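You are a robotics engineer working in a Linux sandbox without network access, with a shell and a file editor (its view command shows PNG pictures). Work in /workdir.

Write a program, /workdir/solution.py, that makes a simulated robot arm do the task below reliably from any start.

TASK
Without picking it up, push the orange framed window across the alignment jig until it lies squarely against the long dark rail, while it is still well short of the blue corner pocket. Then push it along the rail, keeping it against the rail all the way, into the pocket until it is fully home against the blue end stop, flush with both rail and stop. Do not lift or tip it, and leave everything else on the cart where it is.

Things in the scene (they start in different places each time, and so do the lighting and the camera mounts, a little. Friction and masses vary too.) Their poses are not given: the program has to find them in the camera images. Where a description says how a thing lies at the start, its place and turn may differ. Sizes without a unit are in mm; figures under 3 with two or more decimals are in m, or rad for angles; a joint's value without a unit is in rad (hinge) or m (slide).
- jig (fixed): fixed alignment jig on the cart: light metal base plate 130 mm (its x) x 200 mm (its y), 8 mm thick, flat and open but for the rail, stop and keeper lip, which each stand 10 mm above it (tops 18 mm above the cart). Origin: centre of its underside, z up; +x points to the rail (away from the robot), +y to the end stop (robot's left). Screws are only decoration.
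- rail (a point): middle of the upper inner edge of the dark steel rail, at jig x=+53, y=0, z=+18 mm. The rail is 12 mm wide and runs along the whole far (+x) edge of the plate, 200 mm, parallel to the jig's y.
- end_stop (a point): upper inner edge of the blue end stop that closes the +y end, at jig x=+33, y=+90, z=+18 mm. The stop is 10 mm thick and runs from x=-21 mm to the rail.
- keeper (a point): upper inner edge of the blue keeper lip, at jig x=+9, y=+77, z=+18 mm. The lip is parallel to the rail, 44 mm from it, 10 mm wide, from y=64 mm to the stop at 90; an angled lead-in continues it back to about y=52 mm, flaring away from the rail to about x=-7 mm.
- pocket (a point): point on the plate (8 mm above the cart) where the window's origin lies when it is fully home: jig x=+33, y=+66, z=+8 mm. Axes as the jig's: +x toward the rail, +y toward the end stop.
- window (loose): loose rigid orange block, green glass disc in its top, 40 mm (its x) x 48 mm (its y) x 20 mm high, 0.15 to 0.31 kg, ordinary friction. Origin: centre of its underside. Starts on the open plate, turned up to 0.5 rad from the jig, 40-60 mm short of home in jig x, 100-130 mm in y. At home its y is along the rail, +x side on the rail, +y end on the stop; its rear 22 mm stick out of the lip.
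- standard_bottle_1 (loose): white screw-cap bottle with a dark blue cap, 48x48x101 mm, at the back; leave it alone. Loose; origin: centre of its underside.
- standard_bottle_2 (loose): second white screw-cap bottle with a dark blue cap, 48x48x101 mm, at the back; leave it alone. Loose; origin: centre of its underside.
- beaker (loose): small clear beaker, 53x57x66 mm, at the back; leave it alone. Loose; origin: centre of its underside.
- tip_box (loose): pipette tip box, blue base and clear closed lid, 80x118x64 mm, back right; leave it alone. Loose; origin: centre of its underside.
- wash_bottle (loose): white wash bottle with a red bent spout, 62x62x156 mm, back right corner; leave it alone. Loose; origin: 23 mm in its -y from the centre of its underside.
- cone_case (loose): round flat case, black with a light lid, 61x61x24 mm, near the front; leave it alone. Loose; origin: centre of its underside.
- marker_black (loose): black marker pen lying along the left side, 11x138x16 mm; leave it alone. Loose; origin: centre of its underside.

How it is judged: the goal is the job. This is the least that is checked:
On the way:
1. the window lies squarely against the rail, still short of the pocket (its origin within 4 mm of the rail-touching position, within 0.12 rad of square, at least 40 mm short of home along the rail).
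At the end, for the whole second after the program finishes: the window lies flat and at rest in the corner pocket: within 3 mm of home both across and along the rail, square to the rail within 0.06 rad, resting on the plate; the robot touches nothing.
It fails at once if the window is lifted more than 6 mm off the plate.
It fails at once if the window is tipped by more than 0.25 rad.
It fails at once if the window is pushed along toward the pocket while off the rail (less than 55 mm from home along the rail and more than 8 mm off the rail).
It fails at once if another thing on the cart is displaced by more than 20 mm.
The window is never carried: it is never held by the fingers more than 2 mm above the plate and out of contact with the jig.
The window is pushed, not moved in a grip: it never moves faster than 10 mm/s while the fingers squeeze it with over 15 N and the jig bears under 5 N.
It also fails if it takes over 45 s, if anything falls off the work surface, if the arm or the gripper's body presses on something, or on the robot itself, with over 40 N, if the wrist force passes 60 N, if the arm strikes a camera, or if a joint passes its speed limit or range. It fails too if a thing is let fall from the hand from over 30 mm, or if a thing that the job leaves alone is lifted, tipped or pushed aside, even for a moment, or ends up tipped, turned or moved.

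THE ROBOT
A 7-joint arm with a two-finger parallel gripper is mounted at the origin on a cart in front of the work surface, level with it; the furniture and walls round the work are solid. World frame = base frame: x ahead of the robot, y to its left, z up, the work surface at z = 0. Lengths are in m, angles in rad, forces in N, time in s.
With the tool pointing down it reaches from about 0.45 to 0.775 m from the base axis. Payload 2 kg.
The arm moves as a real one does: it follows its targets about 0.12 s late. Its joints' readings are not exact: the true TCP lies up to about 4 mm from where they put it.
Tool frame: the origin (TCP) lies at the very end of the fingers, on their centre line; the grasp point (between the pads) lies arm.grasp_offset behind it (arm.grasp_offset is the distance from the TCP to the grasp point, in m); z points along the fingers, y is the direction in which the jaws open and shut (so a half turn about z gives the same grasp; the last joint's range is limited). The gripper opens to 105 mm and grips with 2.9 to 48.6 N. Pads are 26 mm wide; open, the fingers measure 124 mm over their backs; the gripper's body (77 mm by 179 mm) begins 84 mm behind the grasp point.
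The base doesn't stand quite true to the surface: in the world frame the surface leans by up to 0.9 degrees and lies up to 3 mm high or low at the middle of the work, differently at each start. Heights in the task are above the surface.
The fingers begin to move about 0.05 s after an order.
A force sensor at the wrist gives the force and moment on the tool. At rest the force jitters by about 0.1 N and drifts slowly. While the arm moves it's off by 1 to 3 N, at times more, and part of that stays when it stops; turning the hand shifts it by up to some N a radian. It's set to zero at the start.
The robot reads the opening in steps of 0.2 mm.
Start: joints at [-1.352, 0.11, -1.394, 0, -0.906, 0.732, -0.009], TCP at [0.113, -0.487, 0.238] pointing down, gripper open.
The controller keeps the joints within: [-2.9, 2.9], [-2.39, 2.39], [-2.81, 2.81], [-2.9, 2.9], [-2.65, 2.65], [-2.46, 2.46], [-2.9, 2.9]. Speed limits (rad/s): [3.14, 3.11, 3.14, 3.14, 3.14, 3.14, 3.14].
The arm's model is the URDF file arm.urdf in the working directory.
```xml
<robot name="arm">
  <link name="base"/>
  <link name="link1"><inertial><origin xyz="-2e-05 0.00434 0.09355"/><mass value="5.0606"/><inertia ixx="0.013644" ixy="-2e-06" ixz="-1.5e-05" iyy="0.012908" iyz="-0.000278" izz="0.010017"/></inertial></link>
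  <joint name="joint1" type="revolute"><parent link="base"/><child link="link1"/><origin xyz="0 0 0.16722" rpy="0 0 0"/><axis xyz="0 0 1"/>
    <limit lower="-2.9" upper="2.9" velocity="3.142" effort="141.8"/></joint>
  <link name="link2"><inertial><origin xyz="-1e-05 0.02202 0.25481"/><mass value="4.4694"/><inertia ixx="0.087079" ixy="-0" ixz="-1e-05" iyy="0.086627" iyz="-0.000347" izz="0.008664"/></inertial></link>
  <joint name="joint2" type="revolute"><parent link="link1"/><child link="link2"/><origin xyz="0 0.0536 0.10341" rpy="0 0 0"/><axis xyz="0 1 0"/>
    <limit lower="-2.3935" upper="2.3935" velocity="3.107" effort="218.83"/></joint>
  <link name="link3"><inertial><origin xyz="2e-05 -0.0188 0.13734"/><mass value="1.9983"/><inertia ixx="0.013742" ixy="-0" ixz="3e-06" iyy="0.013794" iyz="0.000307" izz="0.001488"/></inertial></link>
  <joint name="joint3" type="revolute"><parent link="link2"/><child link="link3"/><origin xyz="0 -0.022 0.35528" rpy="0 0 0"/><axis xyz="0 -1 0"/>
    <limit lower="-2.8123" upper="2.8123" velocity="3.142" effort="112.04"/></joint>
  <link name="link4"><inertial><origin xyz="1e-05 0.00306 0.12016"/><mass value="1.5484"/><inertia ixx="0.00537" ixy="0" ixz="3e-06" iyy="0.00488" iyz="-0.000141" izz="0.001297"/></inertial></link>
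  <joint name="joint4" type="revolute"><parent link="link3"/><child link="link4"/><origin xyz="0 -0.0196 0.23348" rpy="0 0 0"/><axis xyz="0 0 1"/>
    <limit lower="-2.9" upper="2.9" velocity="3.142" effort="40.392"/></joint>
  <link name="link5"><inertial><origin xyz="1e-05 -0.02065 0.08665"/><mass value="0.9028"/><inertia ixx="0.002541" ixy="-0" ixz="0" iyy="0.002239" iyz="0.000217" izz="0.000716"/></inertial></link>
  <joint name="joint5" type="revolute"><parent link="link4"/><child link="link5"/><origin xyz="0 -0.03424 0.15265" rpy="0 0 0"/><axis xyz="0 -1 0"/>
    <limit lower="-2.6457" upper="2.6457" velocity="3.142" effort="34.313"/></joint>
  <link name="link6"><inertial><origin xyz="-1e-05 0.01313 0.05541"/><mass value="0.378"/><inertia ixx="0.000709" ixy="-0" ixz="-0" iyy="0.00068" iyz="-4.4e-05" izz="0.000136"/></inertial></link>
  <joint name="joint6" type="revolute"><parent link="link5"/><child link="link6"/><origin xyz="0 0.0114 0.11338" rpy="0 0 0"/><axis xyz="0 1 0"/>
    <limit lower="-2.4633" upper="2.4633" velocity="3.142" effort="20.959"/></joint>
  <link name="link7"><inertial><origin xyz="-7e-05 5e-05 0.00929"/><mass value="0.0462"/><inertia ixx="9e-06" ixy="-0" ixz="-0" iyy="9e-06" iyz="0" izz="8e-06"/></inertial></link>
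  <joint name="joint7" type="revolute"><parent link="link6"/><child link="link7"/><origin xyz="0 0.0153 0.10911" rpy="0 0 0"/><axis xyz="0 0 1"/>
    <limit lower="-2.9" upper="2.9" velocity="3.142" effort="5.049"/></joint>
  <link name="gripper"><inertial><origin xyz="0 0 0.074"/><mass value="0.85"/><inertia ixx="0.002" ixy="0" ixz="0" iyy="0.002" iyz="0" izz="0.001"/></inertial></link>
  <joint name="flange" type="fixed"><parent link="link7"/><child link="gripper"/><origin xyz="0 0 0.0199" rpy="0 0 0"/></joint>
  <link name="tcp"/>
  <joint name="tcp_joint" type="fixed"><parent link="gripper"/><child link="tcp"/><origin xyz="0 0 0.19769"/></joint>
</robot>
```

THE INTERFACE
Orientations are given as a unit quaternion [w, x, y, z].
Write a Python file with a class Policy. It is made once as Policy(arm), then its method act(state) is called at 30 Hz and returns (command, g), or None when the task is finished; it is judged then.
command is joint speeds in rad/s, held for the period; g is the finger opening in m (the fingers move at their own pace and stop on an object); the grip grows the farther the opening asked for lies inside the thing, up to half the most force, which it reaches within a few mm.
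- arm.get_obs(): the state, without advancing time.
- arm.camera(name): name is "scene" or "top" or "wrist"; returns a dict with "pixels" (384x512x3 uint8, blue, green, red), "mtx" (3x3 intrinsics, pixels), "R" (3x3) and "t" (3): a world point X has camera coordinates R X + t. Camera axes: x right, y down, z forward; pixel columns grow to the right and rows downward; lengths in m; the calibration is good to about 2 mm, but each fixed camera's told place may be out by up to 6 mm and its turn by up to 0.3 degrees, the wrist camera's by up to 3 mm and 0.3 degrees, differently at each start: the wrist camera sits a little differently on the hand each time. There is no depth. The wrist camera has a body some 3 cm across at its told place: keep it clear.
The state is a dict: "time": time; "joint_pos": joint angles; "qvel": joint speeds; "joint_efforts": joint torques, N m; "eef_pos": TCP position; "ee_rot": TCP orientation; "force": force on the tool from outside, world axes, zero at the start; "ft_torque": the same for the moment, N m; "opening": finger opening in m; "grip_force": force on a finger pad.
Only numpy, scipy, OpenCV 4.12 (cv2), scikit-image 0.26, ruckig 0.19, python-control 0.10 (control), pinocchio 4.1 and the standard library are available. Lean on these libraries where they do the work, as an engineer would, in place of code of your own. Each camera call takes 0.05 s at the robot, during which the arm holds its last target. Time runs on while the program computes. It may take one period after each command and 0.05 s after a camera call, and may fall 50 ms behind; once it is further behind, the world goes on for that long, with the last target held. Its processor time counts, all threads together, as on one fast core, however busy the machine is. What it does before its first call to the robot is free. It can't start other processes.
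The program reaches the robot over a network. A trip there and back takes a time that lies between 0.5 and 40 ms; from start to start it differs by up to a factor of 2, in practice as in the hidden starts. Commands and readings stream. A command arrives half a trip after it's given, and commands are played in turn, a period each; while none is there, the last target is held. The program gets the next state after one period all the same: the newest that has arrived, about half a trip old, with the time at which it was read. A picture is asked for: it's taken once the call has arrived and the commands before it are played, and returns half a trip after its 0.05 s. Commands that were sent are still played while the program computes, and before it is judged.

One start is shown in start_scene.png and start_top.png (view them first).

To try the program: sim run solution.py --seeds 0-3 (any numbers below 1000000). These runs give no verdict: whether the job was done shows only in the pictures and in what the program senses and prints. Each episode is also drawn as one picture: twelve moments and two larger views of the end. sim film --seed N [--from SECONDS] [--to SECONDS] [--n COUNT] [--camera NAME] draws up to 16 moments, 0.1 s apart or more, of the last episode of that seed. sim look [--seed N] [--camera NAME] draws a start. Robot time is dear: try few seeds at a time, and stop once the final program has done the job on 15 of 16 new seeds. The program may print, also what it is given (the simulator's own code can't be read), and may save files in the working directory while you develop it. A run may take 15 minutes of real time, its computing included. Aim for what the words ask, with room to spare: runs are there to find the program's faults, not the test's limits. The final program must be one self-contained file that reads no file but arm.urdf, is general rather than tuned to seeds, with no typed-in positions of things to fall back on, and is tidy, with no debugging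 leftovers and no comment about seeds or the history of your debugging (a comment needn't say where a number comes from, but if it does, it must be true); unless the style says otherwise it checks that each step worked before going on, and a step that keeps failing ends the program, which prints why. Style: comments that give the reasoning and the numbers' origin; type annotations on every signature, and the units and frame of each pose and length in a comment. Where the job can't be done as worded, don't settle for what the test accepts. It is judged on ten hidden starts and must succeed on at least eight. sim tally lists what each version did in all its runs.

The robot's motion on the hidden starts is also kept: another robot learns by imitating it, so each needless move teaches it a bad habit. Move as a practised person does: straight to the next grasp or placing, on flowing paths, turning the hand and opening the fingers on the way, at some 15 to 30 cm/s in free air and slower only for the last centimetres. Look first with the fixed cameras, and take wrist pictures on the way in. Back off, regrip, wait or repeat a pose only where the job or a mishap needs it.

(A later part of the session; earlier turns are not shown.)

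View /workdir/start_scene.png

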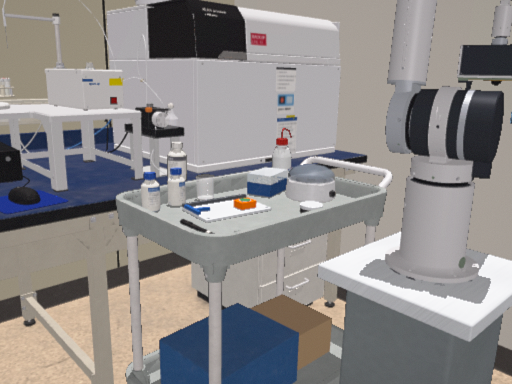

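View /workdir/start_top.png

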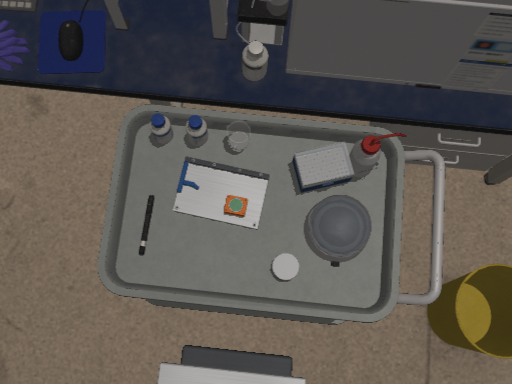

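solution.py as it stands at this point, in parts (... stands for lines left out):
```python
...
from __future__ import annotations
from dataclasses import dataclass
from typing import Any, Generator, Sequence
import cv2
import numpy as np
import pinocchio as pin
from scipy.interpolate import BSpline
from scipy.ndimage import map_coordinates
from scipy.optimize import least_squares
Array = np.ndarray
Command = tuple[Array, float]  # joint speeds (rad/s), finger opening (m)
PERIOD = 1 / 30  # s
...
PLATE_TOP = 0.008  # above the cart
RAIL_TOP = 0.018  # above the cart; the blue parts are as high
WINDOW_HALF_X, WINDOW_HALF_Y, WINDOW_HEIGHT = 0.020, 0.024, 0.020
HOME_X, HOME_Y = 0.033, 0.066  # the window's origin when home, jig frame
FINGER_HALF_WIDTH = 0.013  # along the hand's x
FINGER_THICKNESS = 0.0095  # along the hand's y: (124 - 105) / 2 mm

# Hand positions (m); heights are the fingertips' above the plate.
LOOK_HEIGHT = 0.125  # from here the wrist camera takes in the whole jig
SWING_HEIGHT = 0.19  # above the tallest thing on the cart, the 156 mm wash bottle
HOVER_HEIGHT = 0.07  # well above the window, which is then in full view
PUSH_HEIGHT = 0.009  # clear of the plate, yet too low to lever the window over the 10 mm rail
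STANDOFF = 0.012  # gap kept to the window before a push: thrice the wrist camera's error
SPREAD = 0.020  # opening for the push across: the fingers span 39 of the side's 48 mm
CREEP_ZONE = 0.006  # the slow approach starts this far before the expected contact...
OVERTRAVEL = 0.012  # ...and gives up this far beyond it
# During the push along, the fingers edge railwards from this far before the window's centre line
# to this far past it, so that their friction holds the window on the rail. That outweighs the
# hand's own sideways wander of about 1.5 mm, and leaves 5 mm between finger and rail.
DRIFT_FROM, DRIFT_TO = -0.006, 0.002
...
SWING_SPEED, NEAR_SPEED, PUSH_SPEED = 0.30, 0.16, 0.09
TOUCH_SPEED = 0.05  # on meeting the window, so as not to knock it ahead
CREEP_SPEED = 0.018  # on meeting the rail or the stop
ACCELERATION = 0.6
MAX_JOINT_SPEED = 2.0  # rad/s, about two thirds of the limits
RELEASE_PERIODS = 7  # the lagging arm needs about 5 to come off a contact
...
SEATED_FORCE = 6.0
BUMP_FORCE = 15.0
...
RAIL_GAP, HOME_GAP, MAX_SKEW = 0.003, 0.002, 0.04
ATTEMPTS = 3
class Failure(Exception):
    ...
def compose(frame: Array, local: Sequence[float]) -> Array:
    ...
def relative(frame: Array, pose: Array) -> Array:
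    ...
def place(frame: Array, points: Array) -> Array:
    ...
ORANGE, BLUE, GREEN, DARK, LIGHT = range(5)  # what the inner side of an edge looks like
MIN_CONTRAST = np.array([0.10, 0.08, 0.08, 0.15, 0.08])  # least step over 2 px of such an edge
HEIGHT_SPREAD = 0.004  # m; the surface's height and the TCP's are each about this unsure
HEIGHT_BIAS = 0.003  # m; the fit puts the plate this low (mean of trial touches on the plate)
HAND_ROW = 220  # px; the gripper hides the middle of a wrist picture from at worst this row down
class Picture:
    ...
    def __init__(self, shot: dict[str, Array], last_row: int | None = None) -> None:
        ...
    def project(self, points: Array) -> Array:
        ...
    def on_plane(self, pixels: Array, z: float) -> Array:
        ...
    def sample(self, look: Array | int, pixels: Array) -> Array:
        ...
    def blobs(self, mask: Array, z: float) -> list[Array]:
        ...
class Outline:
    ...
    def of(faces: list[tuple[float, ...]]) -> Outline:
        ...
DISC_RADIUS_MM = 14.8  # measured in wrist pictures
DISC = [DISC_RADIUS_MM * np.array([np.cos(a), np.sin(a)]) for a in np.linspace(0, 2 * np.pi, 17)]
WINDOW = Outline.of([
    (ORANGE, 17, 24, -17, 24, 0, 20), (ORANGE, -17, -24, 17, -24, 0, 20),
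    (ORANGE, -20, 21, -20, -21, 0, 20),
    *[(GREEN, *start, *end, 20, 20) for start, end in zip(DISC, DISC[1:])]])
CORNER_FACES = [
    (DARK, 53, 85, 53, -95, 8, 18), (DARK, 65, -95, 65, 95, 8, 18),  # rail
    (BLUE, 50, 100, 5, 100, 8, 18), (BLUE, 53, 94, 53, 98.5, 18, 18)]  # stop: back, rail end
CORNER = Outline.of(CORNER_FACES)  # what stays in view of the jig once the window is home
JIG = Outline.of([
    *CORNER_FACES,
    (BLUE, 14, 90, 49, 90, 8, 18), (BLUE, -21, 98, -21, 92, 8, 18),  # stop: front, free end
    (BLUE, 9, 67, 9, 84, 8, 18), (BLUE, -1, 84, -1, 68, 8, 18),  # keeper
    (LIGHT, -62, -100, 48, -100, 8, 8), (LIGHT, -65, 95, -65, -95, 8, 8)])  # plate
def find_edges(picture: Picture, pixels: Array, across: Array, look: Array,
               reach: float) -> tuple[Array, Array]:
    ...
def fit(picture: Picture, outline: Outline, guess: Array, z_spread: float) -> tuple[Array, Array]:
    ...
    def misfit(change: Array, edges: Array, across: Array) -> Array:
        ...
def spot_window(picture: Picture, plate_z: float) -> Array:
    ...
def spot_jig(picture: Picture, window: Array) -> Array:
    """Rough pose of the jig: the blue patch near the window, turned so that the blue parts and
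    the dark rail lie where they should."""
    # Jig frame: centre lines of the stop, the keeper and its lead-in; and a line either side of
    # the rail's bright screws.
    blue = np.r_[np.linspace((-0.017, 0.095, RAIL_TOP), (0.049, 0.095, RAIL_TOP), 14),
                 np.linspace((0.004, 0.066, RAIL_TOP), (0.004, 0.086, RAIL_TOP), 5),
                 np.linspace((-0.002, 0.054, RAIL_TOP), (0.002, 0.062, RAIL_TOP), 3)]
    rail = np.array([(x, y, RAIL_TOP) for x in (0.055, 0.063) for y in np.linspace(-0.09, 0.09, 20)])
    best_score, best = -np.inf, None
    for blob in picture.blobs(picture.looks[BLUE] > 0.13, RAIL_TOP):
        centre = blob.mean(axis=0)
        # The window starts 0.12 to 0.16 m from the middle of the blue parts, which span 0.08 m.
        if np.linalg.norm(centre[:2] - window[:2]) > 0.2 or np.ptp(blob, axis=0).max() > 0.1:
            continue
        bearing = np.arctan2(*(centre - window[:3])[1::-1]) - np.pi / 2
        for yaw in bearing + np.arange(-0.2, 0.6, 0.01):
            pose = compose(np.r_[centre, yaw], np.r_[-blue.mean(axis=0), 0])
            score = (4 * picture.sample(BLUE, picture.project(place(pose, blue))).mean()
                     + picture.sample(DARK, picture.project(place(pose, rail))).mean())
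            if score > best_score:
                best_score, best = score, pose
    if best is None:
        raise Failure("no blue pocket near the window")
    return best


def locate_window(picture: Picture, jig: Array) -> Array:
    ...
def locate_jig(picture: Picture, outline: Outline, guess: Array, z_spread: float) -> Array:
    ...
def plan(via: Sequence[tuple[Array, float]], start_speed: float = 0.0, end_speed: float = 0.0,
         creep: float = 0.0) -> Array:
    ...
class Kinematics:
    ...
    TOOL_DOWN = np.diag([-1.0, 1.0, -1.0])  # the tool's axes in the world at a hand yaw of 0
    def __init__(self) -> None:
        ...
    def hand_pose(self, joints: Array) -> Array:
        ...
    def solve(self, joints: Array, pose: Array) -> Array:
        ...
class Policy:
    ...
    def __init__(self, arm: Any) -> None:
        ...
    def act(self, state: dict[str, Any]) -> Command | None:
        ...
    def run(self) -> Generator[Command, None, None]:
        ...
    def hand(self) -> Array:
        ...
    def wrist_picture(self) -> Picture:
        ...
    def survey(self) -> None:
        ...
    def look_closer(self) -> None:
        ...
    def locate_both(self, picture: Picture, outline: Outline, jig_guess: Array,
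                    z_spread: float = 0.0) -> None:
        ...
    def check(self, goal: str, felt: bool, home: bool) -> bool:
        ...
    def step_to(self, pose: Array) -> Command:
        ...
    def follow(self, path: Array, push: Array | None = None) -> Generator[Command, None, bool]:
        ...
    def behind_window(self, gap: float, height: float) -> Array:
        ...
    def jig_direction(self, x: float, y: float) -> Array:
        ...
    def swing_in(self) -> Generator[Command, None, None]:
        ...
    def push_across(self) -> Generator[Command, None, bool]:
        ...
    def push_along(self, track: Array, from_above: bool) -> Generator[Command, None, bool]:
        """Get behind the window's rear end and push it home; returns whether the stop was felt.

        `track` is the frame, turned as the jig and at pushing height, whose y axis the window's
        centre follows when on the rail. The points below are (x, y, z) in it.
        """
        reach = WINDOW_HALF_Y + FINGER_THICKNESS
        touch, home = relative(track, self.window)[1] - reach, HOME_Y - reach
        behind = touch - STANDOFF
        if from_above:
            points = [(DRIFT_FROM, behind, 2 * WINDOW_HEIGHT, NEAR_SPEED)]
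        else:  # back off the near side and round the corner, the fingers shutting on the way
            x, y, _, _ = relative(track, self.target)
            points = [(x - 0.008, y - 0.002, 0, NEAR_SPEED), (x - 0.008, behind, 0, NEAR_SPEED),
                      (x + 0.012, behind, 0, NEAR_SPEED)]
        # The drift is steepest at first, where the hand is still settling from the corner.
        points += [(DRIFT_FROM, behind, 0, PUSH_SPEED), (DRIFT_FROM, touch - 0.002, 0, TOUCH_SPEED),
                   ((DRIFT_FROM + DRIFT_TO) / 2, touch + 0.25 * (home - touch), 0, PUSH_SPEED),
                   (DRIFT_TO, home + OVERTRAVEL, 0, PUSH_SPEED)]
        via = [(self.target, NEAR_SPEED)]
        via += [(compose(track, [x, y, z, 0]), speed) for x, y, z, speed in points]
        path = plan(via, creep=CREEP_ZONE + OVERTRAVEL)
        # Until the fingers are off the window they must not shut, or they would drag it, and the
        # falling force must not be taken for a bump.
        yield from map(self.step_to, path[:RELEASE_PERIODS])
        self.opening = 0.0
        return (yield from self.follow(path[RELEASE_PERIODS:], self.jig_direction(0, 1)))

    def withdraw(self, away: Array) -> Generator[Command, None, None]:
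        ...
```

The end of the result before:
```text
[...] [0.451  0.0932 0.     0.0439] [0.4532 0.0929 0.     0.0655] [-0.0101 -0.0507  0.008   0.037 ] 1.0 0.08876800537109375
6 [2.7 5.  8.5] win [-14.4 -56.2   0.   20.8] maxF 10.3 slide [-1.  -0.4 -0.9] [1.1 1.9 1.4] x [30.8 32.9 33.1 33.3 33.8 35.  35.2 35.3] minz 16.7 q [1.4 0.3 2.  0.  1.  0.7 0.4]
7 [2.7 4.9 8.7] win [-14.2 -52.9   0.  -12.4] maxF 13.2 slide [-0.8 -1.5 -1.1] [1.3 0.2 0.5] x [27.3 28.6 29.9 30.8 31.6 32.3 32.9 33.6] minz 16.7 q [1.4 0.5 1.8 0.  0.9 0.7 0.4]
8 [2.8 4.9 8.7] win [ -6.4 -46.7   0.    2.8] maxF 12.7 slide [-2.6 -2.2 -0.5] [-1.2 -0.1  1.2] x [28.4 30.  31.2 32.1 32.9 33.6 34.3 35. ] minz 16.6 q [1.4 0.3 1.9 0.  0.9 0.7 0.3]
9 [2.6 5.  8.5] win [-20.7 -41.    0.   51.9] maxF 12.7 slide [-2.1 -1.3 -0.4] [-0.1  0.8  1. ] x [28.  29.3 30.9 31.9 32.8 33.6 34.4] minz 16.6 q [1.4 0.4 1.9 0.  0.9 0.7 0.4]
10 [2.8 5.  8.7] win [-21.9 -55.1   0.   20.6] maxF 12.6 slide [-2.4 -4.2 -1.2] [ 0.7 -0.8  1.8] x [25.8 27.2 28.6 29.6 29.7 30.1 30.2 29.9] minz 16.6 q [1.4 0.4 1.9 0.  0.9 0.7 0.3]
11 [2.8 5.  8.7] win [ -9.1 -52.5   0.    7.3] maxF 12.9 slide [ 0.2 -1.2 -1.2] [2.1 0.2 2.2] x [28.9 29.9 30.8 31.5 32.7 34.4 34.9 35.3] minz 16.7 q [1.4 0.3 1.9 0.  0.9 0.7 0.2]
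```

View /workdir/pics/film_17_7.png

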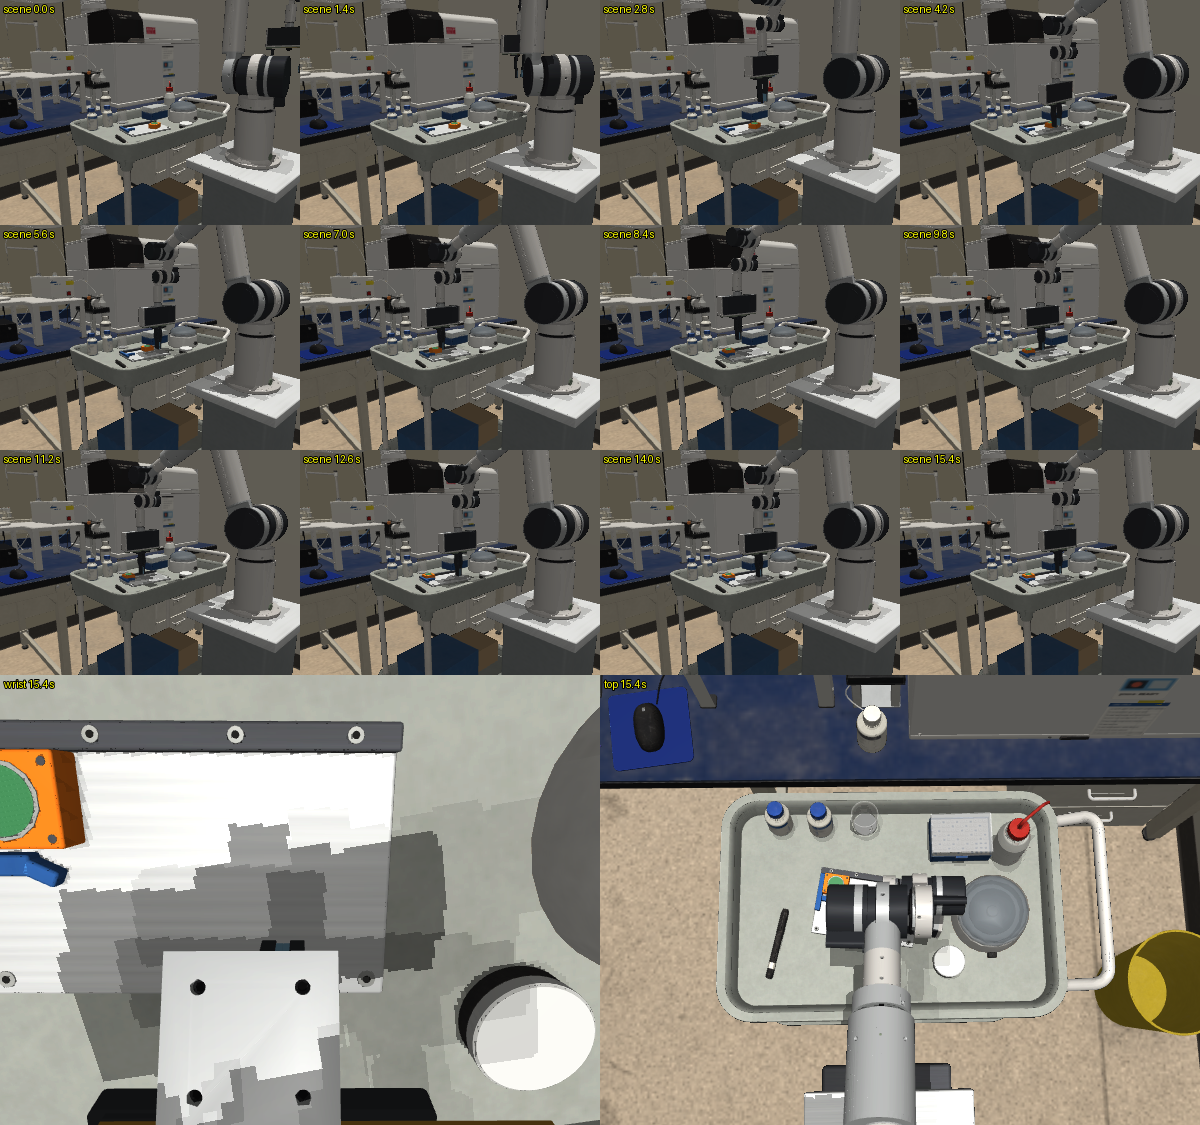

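```bash
cd /workdir; sed -i "s/STANDOFF = 0.012  # gap kept to the window before a push: thrice the wrist camera's error/STANDOFF = 0.012  # gap kept to the window before a push; the wrist camera errs by up to 4 mm/" solution.py; sed -n '1,75p;325,520p' solution.py; awk 'length>100{print FNR": "length}' solution.py; python -m pyflakes solution.py
```

```text
"""Push the orange window across the jig onto the rail, then along the rail into the pocket.

The top camera finds the jig and the window; one wrist picture on the way down refines both
relative to the hand. The hand then keeps its jaws parallel to the rail: the edges of the two
parted fingers push the window across, and the back of the shut fingers pushes it along. Both
are wide contacts, so the window cannot swing away. Each push ends by feel, and is then checked
in a wrist picture.

Units are m, rad, N and s unless a name or comment says mm or px. A pose is [x, y, z, yaw], in
the world frame unless stated. A hand pose is the TCP's, with the fingers pointing down, the jaws
along its y and the wrist camera on its +x side.
"""
from __future__ import annotations

from dataclasses import dataclass
from typing import Any, Generator, Sequence

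import cv2
import numpy as np
import pinocchio as pin
from scipy.interpolate import BSpline
from scipy.ndimage import map_coordinates
from scipy.optimize import least_squares

Array = np.ndarray
Command = tuple[Array, float]  # joint speeds (rad/s), finger opening (m)

PERIOD = 1 / 30  # s

# Sizes from the task description (m).
PLATE_TOP = 0.008  # above the cart
RAIL_TOP = 0.018  # above the cart; the blue parts are as high
WINDOW_HALF_X, WINDOW_HALF_Y, WINDOW_HEIGHT = 0.020, 0.024, 0.020
HOME_X, HOME_Y = 0.033, 0.066  # the window's origin when home, jig frame
FINGER_HALF_WIDTH = 0.013  # along the hand's x
FINGER_THICKNESS = 0.0095  # along the hand's y: (124 - 105) / 2 mm

# Hand positions (m); heights are the fingertips' above the plate.
LOOK_HEIGHT = 0.125  # from here the wrist camera takes in the whole jig
SWING_HEIGHT = 0.19  # above the tallest thing on the cart, the 156 mm wash bottle
HOVER_HEIGHT = 0.07  # well above the window, which is then in full view
PUSH_HEIGHT = 0.009  # clear of the plate, yet too low to lever the window over the 10 mm rail
STANDOFF = 0.012  # gap kept to the window before a push; the wrist camera errs by up to 4 mm
SPREAD = 0.020  # opening for the push across: the fingers span 39 of the side's 48 mm
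CREEP_ZONE = 0.006  # the slow approach starts this far before the expected contact...
OVERTRAVEL = 0.012  # ...and gives up this far beyond it
# During the push along, the fingers edge railwards from this far before the window's centre line
# to this far past it, so that their friction holds the window on the rail. That outweighs the
# hand's own sideways wander of about 1.5 mm, and leaves 5 mm between finger and rail.
DRIFT_FROM, DRIFT_TO = -0.006, 0.002

# Speeds (m/s) and acceleration (m/s^2) of the TCP.
SWING_SPEED, NEAR_SPEED, PUSH_SPEED = 0.30, 0.16, 0.09
TOUCH_SPEED = 0.05  # on meeting the window, so as not to knock it ahead
CREEP_SPEED = 0.018  # on meeting the rail or the stop
ACCELERATION = 0.6
MAX_JOINT_SPEED = 2.0  # rad/s, about two thirds of the limits
RELEASE_PERIODS = 7  # the lagging arm needs about 5 to come off a contact

# Changes of the wrist force (N). Sliding 0.31 kg takes at most about 3 N, and the sensor is off
# by up to 3 N in motion.
SEATED_FORCE = 6.0
BUMP_FORCE = 15.0

# What counts as done (m, rad), besides a firm contact. Each is tighter than the job's limit
# (4 mm, 3 mm, 0.06 rad) by about the error of the picture it is read from.
RAIL_GAP, HOME_GAP, MAX_SKEW = 0.003, 0.002, 0.04
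ATTEMPTS = 3


class Failure(Exception):
    """The job cannot go on; the message says why."""


def compose(frame: Array, local: Sequence[float]) -> Array:
    ticks = np.linspace(0, times[-1], count + 1)[1:]
    return np.column_stack([np.interp(ticks, times, column) for column in poses.T])


class Kinematics:
    """Keeps the joint targets that the controller integrates, and steers them to hand poses."""

    TOOL_DOWN = np.diag([-1.0, 1.0, -1.0])  # the tool's axes in the world at a hand yaw of 0

    def __init__(self) -> None:
        self.model = pin.buildModelFromUrdf("arm.urdf")
        self.data = self.model.createData()
        self.tcp = self.model.getFrameId("tcp")

    def hand_pose(self, joints: Array) -> Array:
        """The hand's pose at `joints`."""
        pin.framesForwardKinematics(self.model, self.data, joints)
        tool = self.data.oMf[self.tcp]
        return np.r_[tool.translation, np.arctan2(-tool.rotation[1, 0], -tool.rotation[0, 0])]

    def solve(self, joints: Array, pose: Array) -> Array:
        """The joint angles nearest to `joints` that put the hand at the nearby `pose`."""
        rotation = pin.rpy.rpyToMatrix(0, 0, pose[3]) @ self.TOOL_DOWN
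        for _ in range(2):
            jacobian = pin.computeFrameJacobian(self.model, self.data, joints, self.tcp,
                                                pin.LOCAL_WORLD_ALIGNED)
            tool = self.data.oMf[self.tcp]
            error = np.r_[pose[:3] - tool.translation, pin.log3(rotation @ tool.rotation.T)]
            joints = joints + np.linalg.pinv(jacobian) @ error
        return np.clip(joints, self.model.lowerPositionLimit, self.model.upperPositionLimit)


# --------------------------------------------------------------------------------------- job

class Policy:
    """Runs the job as a generator that yields one command a period."""

    def __init__(self, arm: Any) -> None:
        cv2.setNumThreads(1)
        self.arm = arm
        self.kinematics = Kinematics()
        self.job = self.run()
        self.state: dict[str, Any] = {}
        self.joints = np.zeros(7)  # joint targets
        self.target = np.zeros(4)  # hand pose at those targets
        self.speed = 0.0  # m/s, of the target at the end of the last path
        self.opening = SPREAD
        self.push_height = PUSH_HEIGHT  # m, above the plate as fitted
        self.jig = np.zeros(4)  # latest estimates of the poses
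        self.window = np.zeros(4)

    def act(self, state: dict[str, Any]) -> Command | None:
        """The next command, or None once the job is done or given up."""
        self.state = state
        try:
            return next(self.job, None)
        except Failure as failure:
            print(f"Stopped: {failure}")
            return None

    def run(self) -> Generator[Command, None, None]:
        """The whole job. A push that fails its check is tried again from a fresh look."""
        self.joints = self.state["joint_pos"].copy()
        self.target = self.kinematics.hand_pose(self.joints)
        self.survey()
        yield from self.swing_in()
        self.look_closer()

        for _ in range(ATTEMPTS):
            felt = yield from self.push_across()
            self.window = locate_window(self.wrist_picture(), self.jig)
            if self.check("on the rail", felt, home=False):
                break
            # Stopped short, the fingertips have most likely met the plate; never stopped, they
            # have passed over the window.
            self.push_height += 0.003 if felt else -0.004
            yield from self.withdraw(np.array([-1.0, 0.0]))
            self.window = locate_window(self.wrist_picture(), self.jig)
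        else:
            raise Failure("the window does not come to lie against the rail")

        # The fingers are on the window and the window is on the rail, so the hand's own x tells
        # where the window's centre line runs, free of the camera's error.
        track_x = relative(self.jig, self.hand())[0] + FINGER_HALF_WIDTH + WINDOW_HALF_X
        track = compose(self.jig, [track_x, 0, PLATE_TOP + self.push_height, 0])
        for attempt in range(ATTEMPTS):
            felt = yield from self.push_along(track, from_above=attempt > 0)
            yield from self.withdraw(np.array([0.0, -1.0]))
            self.locate_both(self.wrist_picture(), CORNER, self.jig)
            if self.check("home", felt, home=True):
                return
            if HOME_X - relative(self.jig, self.window)[0] > RAIL_GAP:
                raise Failure("the window has left the rail, and must not be pushed on from there")
        raise Failure("the window does not go fully home")

    # Sensing

    def hand(self) -> Array:
        """The hand's measured pose."""
        return self.kinematics.hand_pose(self.state["joint_pos"])

    def wrist_picture(self) -> Picture:
        """A new picture from the wrist camera."""
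        return Picture(self.arm.camera("wrist"), HAND_ROW)

    def survey(self) -> None:
        """Find the jig and the window with the top camera, to about a centimetre."""
        picture = Picture(self.arm.camera("top"))
        self.locate_both(picture, JIG, spot_jig(picture, spot_window(picture, PLATE_TOP)))

    def look_closer(self) -> None:
        """Find both again with the wrist camera, relative to the hand and with their height."""
        picture = self.wrist_picture()
        # The cameras disagree by more than the edge search reaches, but the window has not moved
        # since the survey, so its apparent shift is the jig's too.
        shift = (locate_window(picture, self.jig) - self.window) * [1, 1, 0, 0]
        self.locate_both(picture, JIG, self.jig + shift, HEIGHT_SPREAD)
        # The camera's mount makes the fitted height no surer than the nominal z = 0, so the
        # fingertips go by the mean of the two.
        self.push_height = PUSH_HEIGHT + (self.jig[2] + HEIGHT_BIAS) / 2 - self.jig[2]

    def locate_both(self, picture: Picture, outline: Outline, jig_guess: Array,
                    z_spread: float = 0.0) -> None:
        """Update the poses of the jig and the window from one picture."""
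        self.jig = locate_jig(picture, outline, jig_guess, z_spread)
        self.window = locate_window(picture, self.jig)

    def check(self, goal: str, felt: bool, home: bool) -> bool:
        """Whether a push ended against something firm, with the window seen where it belongs."""
        x, y, _, skew = relative(self.jig, self.window)
        gap = max(abs(HOME_X - x), abs(HOME_Y - y)) if home else abs(HOME_X - x)
        done = felt and gap < (HOME_GAP if home else RAIL_GAP) and abs(skew) < MAX_SKEW
        print(f"Window {'is' if done else 'is NOT'} {goal}: {1000 * (HOME_X - x):.1f} mm from the "
              f"rail, {1000 * (HOME_Y - y):.1f} mm from the stop, skew {skew:.3f} rad, "
              f"contact {'felt' if felt else 'not felt'}")
        return done

    # Moving

    def step_to(self, pose: Array) -> Command:
        """The command that takes the hand's target to the nearby `pose` in one period."""
        speeds = (self.kinematics.solve(self.joints, pose) - self.joints) / PERIOD
        speeds /= max(1.0, np.abs(speeds).max() / MAX_JOINT_SPEED)
        self.joints = self.joints + speeds * PERIOD
        self.target = pose
        return speeds, self.opening

    def follow(self, path: Array, push: Array | None = None) -> Generator[Command, None, bool]:
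        """Follow `path` until it ends or the hand meets something.

        Against the unit direction `push` (world) a lighter force stops it. Returns whether a
        force did stop it.
        """
        forces = []
        for pose in path:
            forces.append(self.state["force"])
            # The sensor's offset wanders slowly, while a firm contact builds up within a few
            # periods: so compare with the median of the last second.
            change = forces[-1] - np.median(forces[-30:], axis=0)
            seated = push is not None and -change @ push > SEATED_FORCE
            if seated or np.linalg.norm(change) > BUMP_FORCE:
                # The target runs ahead of the arm; take that lead back so as not to press on.
                yield self.step_to(self.hand())
                return True
            yield self.step_to(pose)
        return False

    def behind_window(self, gap: float, height: float) -> Array:
        """Hand pose square to the window's near side, `gap` from it, `height` above the plate."""
        return compose(self.window, [-WINDOW_HALF_X - FINGER_HALF_WIDTH - gap, 0, height, 0])

    def jig_direction(self, x: float, y: float) -> Array:
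        """World vector of the jig frame's (x, y, 0)."""
        return place(self.jig, np.array([x, y, 0.0])) - self.jig[:3]

    def swing_in(self) -> Generator[Command, None, None]:
        """Swing round the base and start down behind the window, without coming to a stop."""
        end = self.behind_window(STANDOFF, LOOK_HEIGHT)
        end[3] = (self.jig[3] + self.window[3]) / 2  # turned further, the view loses the pocket
        first, last = (np.array([np.hypot(p[0], p[1]), np.arctan2(p[1], p[0]), z, p[3]])
                       for p, z in ((self.target, self.target[2]), (end, SWING_HEIGHT)))
        via = [(np.array([radius * np.cos(angle), radius * np.sin(angle), z, yaw]), SWING_SPEED)
               for radius, angle, z, yaw in np.linspace(first, last, 5)]
        self.speed = NEAR_SPEED
        if (yield from self.follow(plan([*via, (end, NEAR_SPEED)], end_speed=self.speed))):
            raise Failure("the hand bumped into something on its way in")

    def push_across(self) -> Generator[Command, None, bool]:
        """Come down behind the window and push it onto the rail, steering it square on the way.

        Returns whether the rail was felt.
        """
        height = self.target[2] - self.window[2]
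        via = [(self.target, NEAR_SPEED),
               (self.target - [0, 0, 0.2 * height, 0], NEAR_SPEED),
               (self.behind_window(STANDOFF, 2 * WINDOW_HEIGHT), NEAR_SPEED),
262: 101
```

```bash
cd /workdir; python - <<'E'
s=open('solution.py').read()
def R(a,b):
    global s
    assert s.count(a)==1,a
    s=s.replace(a,b)
R("Keeps the joint targets that the controller integrates, and steers them to hand poses.","Converts between joint angles and hand poses, with the arm's URDF model.")
R("np.zeros(7)  # joint targets","np.zeros(7)  # joint targets: the sum of the commands given so far")
R("    rail = np.array([(x, y, RAIL_TOP) for x in (0.055, 0.063) for y in np.linspace(-0.09, 0.09, 20)])","    rail = np.array([(x, y, RAIL_TOP)\n                     for x in (0.055, 0.063) for y in np.linspace(-0.09, 0.09, 20)])")
R("Returns whether the rail was felt.","Returns whether a contact ended the push.")
R("push it home; returns whether the stop was felt.","push it home; returns whether a contact ended it.")
R("The hand then keeps its jaws parallel to the rail: the edges of the two\nparted fingers push the window across, and the back of the shut fingers pushes it along. Both\nare wide contacts, so the window cannot swing away. Each push ends by feel, and is then checked\nin a wrist picture.",
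"The edges of the two parted fingers push the window across, steering it\nsquare; then, with no turn of the hand, the back of the shut fingers pushes it along. Both are\nwide contacts, so the window cannot swing away. Each push ends by feel, and is then checked in a\nwrist picture.")
open('solution.py','w').write(s)
E
awk 'length>100{print FNR": "length}' solution.py; sim run solution.py --seeds 100-105
```

```text
seed 100: ran (10.17 s)
  peaks (forces smoothed over 0.04 s; joint_speed as a share of its limit): {'wrist_N': 12.9, 'joint_speed': 0.43}
  printed:
    Window is on the rail: 0.8 mm from the rail, 108.3 mm from the stop, skew -0.009 rad, contact felt
    Window is home: 1.1 mm from the rail, -0.3 mm from the stop, skew -0.004 rad, contact felt
seed 101: ran (10.21 s)
  peaks (forces smoothed over 0.04 s; joint_speed as a share of its limit): {'wrist_N': 11.36, 'joint_speed': 0.22}
  printed:
    Window is on the rail: 1.5 mm from the rail, 124.8 mm from the stop, skew 0.003 rad, contact felt
    Window is home: 0.9 mm from the rail, -0.5 mm from the stop, skew 0.019 rad, contact felt
seed 102: ran (9.97 s)
  peaks (forces smoothed over 0.04 s; joint_speed as a share of its limit): {'wrist_N': 11.77, 'joint_speed': 0.22}
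  printed:
    Window is on the rail: 0.8 mm from the rail, 122.6 mm from the stop, skew 0.001 rad, contact felt
    Window is home: 0.7 mm from the rail, -0.2 mm from the stop, skew -0.002 rad, contact felt
seed 103: ran (10.17 s)
  peaks (forces smoothed over 0.04 s; joint_speed as a share of its limit): {'wrist_N': 11.52, 'joint_speed': 0.3}
  printed:
    Window is on the rail: 0.8 mm from the rail, 121.2 mm from the stop, skew -0.003 rad, contact felt
    Window is home: 0.6 mm from the rail, -0.4 mm from the stop, skew -0.001 rad, contact felt
seed 104: ran (10.01 s)
  peaks (forces smoothed over 0.04 s; joint_speed as a share of its limit): {'wrist_N': 12.67, 'joint_speed': 0.23}
  printed:
    Window is on the rail: 0.8 mm from the rail, 107.4 mm from the stop, skew -0.001 rad, contact felt
    Window is home: 0.6 mm from the rail, -0.4 mm from the stop, skew 0.004 rad, contact felt
seed 105: ran (10.07 s)
  peaks (forces smoothed over 0.04 s; joint_speed as a share of its limit): {'wrist_N': 11.01, 'joint_speed': 0.21}
  printed:
    Window is on the rail: 0.8 mm from the rail, 118.8 mm from the stop, skew -0.004 rad, contact felt
    Window is home: 0.8 mm from the rail, -0.2 mm from the stop, skew 0.003 rad, contact felt
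seed 100 drawn, picture: /workdir/pics/film_23_100.png
seed 101 drawn, picture: /workdir/pics/film_23_101.png
seed 102 drawn, picture: /workdir/pics/film_23_102.png
seed 103 drawn, picture: /workdir/pics/film_23_103.png
seed 104 drawn, picture: /workdir/pics/film_23_104.png
seed 105 drawn, picture: /workdir/pics/film_23_105.png
6 run
```

```bash
cd /workdir; sim film --seed 101 --from 3.6 --to 8.6 --n 16 --camera wrist; sim film --seed 100 --from 2.6 --to 8.6 --n 16 --camera wrist; ls -t pics | head -3
```

View /workdir/pics/film_23_101.png

```text
picture: /workdir/pics/part_0_101.png
picture: /workdir/pics/part_1_100.png
part_1_100.png
part_0_101.png
film_23_105.png
```

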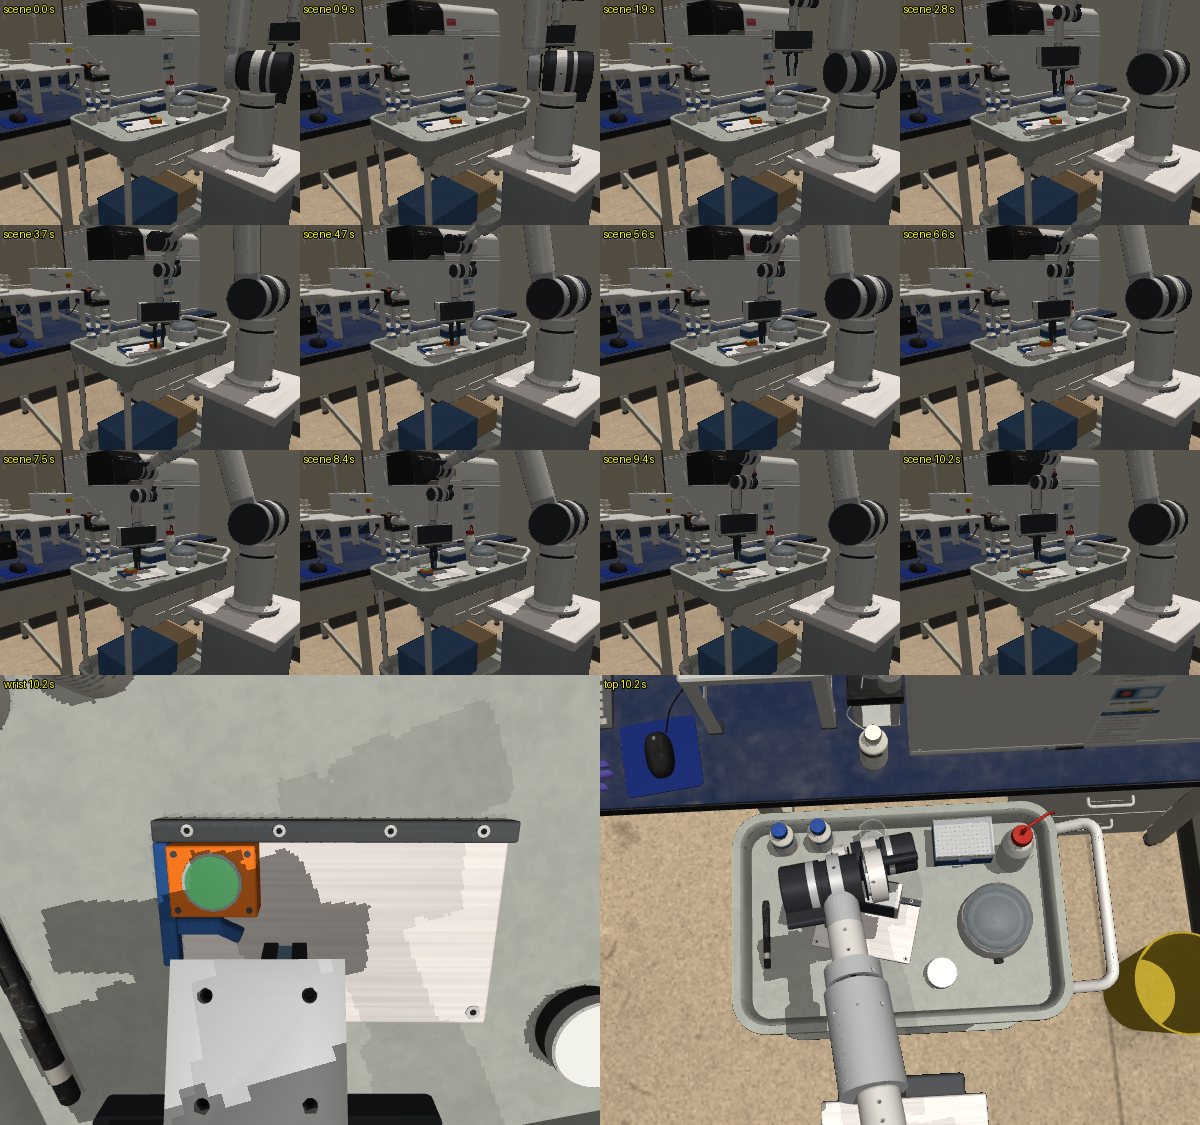

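View /workdir/pics/part_0_101.png

View /workdir/pics/part_1_100.png

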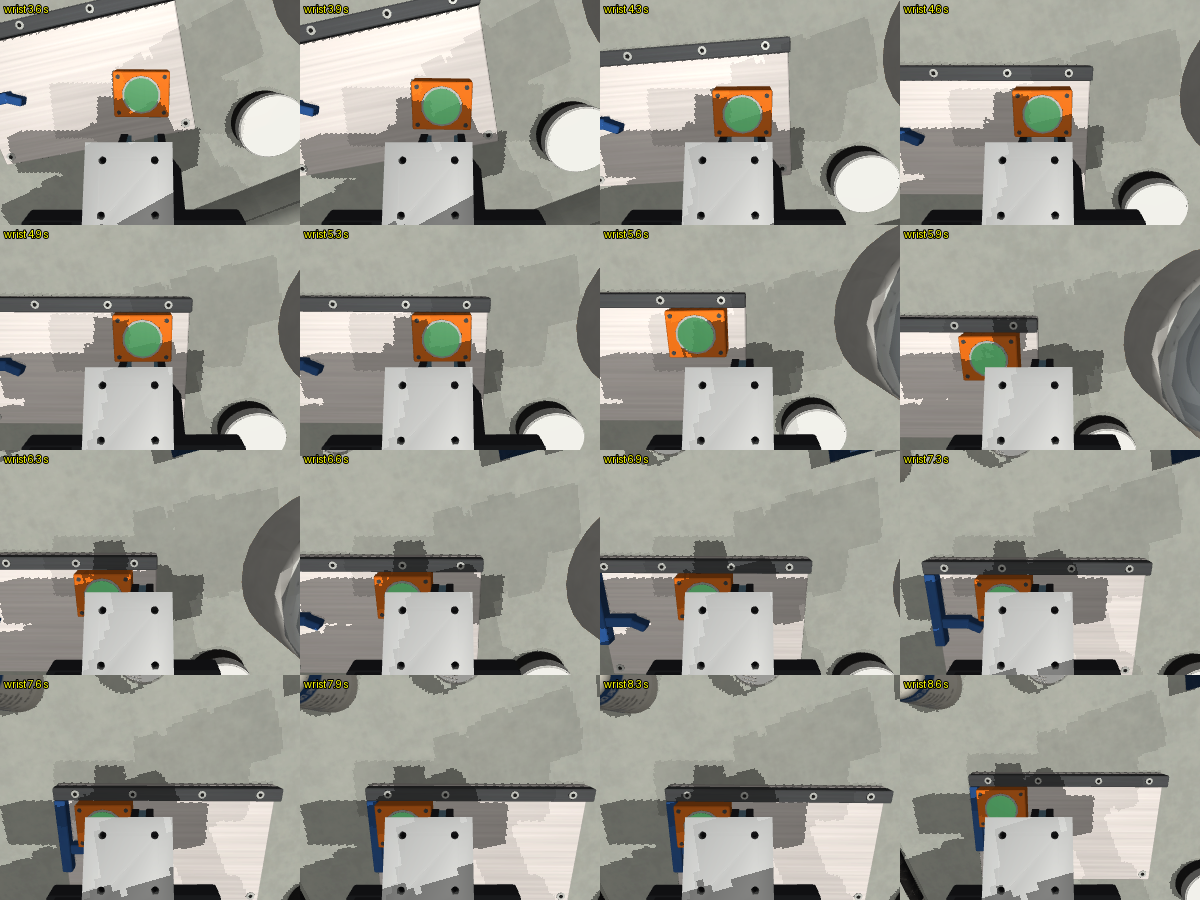

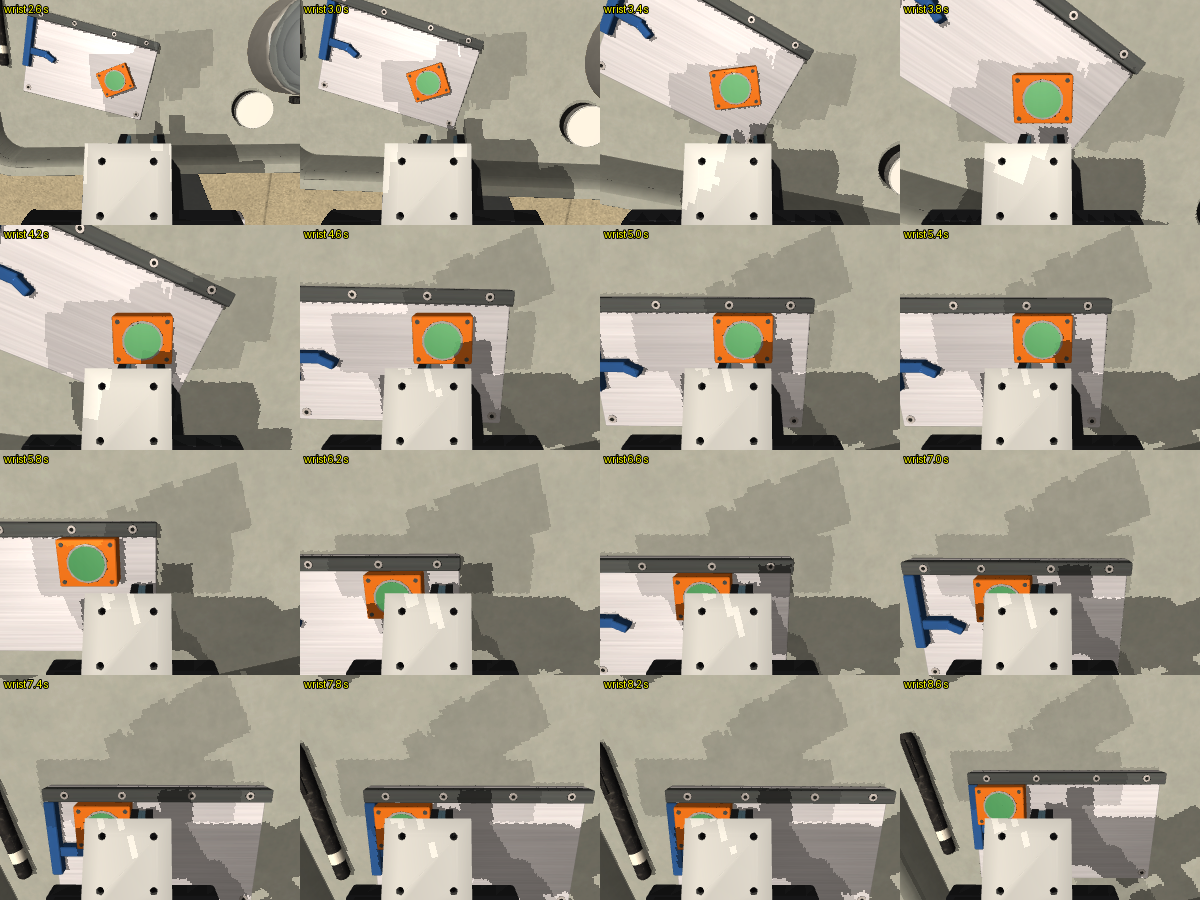

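```bash
cd /workdir; sim run solution.py --seeds 106-110 | grep -v drawn; sim run solution.py --seeds 111-115 | grep -v drawn; python - <<'E'
import glob,cv2,numpy as np
ims=[]
for s in range(100,116):
    im=cv2.imread(glob.glob(f'pics/film_*_{s}.png')[0])[675:]
    t=np.hstack([im[110:330,120:400],cv2.resize(im[70:400,690:1110],(280,220),interpolation=cv2.INTER_AREA)])
    cv2.putText(t,str(s),(4,16),0,.55,(0,0,255),2); ims.append(t)
cv2.imwrite('dev/w.png',np.vstack([np.hstack(ims[i:i+4]) for i in range(0,16,4)]))
E
sim tally
```

View /workdir/dev/w.png

```text
seed 106: ran (10.27 s)
  peaks (forces smoothed over 0.04 s; joint_speed as a share of its limit): {'wrist_N': 12.73, 'joint_speed': 0.2}
  printed:
    Window is on the rail: 0.7 mm from the rail, 128.3 mm from the stop, skew 0.000 rad, contact felt
    Window is home: 0.6 mm from the rail, -0.2 mm from the stop, skew -0.001 rad, contact felt
seed 107: ran (9.94 s)
  peaks (forces smoothed over 0.04 s; joint_speed as a share of its limit): {'wrist_N': 11.83, 'joint_speed': 0.44}
  printed:
    Window is on the rail: 0.6 mm from the rail, 121.8 mm from the stop, skew 0.001 rad, contact felt
    Window is home: 0.8 mm from the rail, -0.5 mm from the stop, skew 0.003 rad, contact felt
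seed 108: ran (10.21 s)
  peaks (forces smoothed over 0.04 s; joint_speed as a share of its limit): {'wrist_N': 11.31, 'joint_speed': 0.35}
  printed:
    Window is on the rail: 1.4 mm from the rail, 119.0 mm from the stop, skew -0.001 rad, contact felt
    Window is home: 0.8 mm from the rail, -0.2 mm from the stop, skew 0.002 rad, contact felt
seed 109: ran (10.14 s)
  peaks (forces smoothed over 0.04 s; joint_speed as a share of its limit): {'wrist_N': 12.24, 'joint_speed': 0.2}
  printed:
    Window is on the rail: 2.0 mm from the rail, 119.6 mm from the stop, skew -0.003 rad, contact felt
    Window is home: 0.7 mm from the rail, -0.9 mm from the stop, skew 0.003 rad, contact felt
seed 110: ran (9.94 s)
  peaks (forces smoothed over 0.04 s; joint_speed as a share of its limit): {'wrist_N': 11.84, 'joint_speed': 0.45}
  printed:
    Window is on the rail: 1.4 mm from the rail, 121.1 mm from the stop, skew -0.003 rad, contact felt
    Window is home: 1.0 mm from the rail, -0.4 mm from the stop, skew 0.004 rad, contact felt
5 run
seed 111: ran (9.97 s)
  peaks (forces smoothed over 0.04 s; joint_speed as a share of its limit): {'wrist_N': 11.32, 'joint_speed': 0.23}
  printed:
    Window is on the rail: 0.8 mm from the rail, 104.4 mm from the stop, skew -0.000 rad, contact felt
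    Window is home: 0.6 mm from the rail, -0.6 mm from the stop, skew 0.007 rad, contact felt
seed 112: ran (10.47 s)
  peaks (forces smoothed over 0.04 s; joint_speed as a share of its limit): {'wrist_N': 12.02, 'joint_speed': 0.21}
  printed:
    Window is on the rail: 2.1 mm from the rail, 114.9 mm from the stop, skew 0.004 rad, contact felt
    Window is home: 1.1 mm from the rail, -0.3 mm from the stop, skew 0.015 rad, contact felt
seed 113: ran (9.92 s)
  peaks (forces smoothed over 0.04 s; joint_speed as a share of its limit): {'wrist_N': 12.74, 'joint_speed': 0.21}
  printed:
    Window is on the rail: 0.5 mm from the rail, 103.6 mm from the stop, skew 0.000 rad, contact felt
    Window is home: 0.6 mm from the rail, -0.5 mm from the stop, skew -0.004 rad, contact felt
seed 114: ran (9.84 s)
  peaks (forces smoothed over 0.04 s; joint_speed as a share of its limit): {'wrist_N': 12.41, 'joint_speed': 0.22}
  printed:
    Window is on the rail: 1.4 mm from the rail, 110.2 mm from the stop, skew -0.004 rad, contact felt
    Window is home: 0.9 mm from the rail, -0.6 mm from the stop, skew -0.002 rad, contact felt
seed 115: ran (10.27 s)
  peaks (forces smoothed over 0.04 s; joint_speed as a share of its limit): {'wrist_N': 10.64, 'joint_speed': 0.2}
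  printed:
    Window is on the rail: 1.2 mm from the rail, 124.4 mm from the stop, skew 0.000 rad, contact felt
    Window is home: 0.6 mm from the rail, -0.5 mm from the stop, skew 0.003 rad, contact felt
5 run
version 1, dev/probe.py: 4 runs, on seeds 0-3; peak wrist force 0 N, highest fall 0 mm, largest shift of a thing to be left alone 0 mm
version 2, dev/probe2.py: 1 runs, on seeds 1; peak wrist force 1 N, highest fall 0 mm, largest shift of a thing to be left alone 0 mm
version 3, dev/logged.py: 1 runs, on seeds 2; peak wrist force 11 N, highest fall 0 mm, largest shift of a thing to be left alone 0 mm
version 4, dev/logged.py: 1 runs, on seeds 2; peak wrist force 11 N, highest fall 0 mm, largest shift of a thing to be left alone 0 mm
version 5, dev/logged.py: 4 runs, on seeds 0-1,3-4; peak wrist force 31 N, highest fall 0 mm, largest shift of a thing to be left alone 0 mm
version 6, dev/logged.py: 6 runs, on seeds 1,4-8; peak wrist force 21 N, highest fall 0 mm, largest shift of a thing to be left alone 0 mm
version 7, solution.py as it stands: 16 runs, on seeds 100-115; peak wrist force 13 N, highest fall 0 mm, largest shift of a thing to be left alone 0 mm
```

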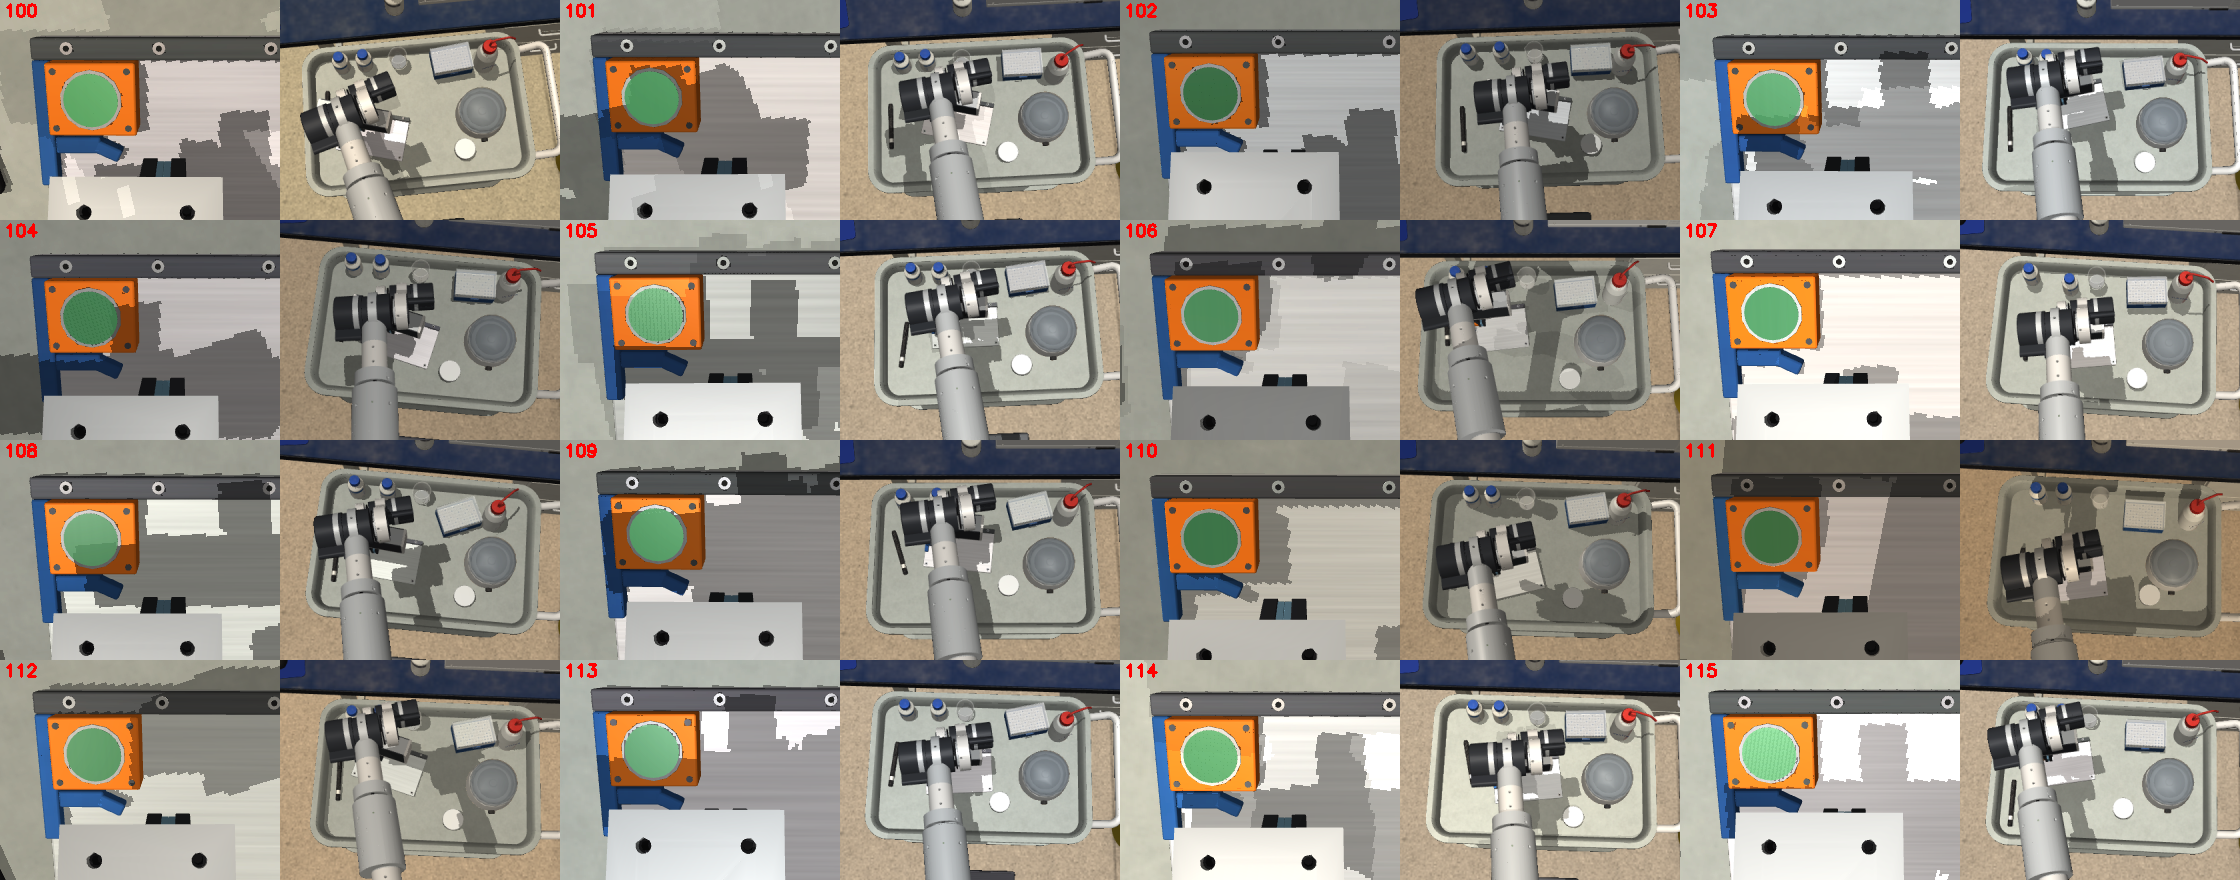

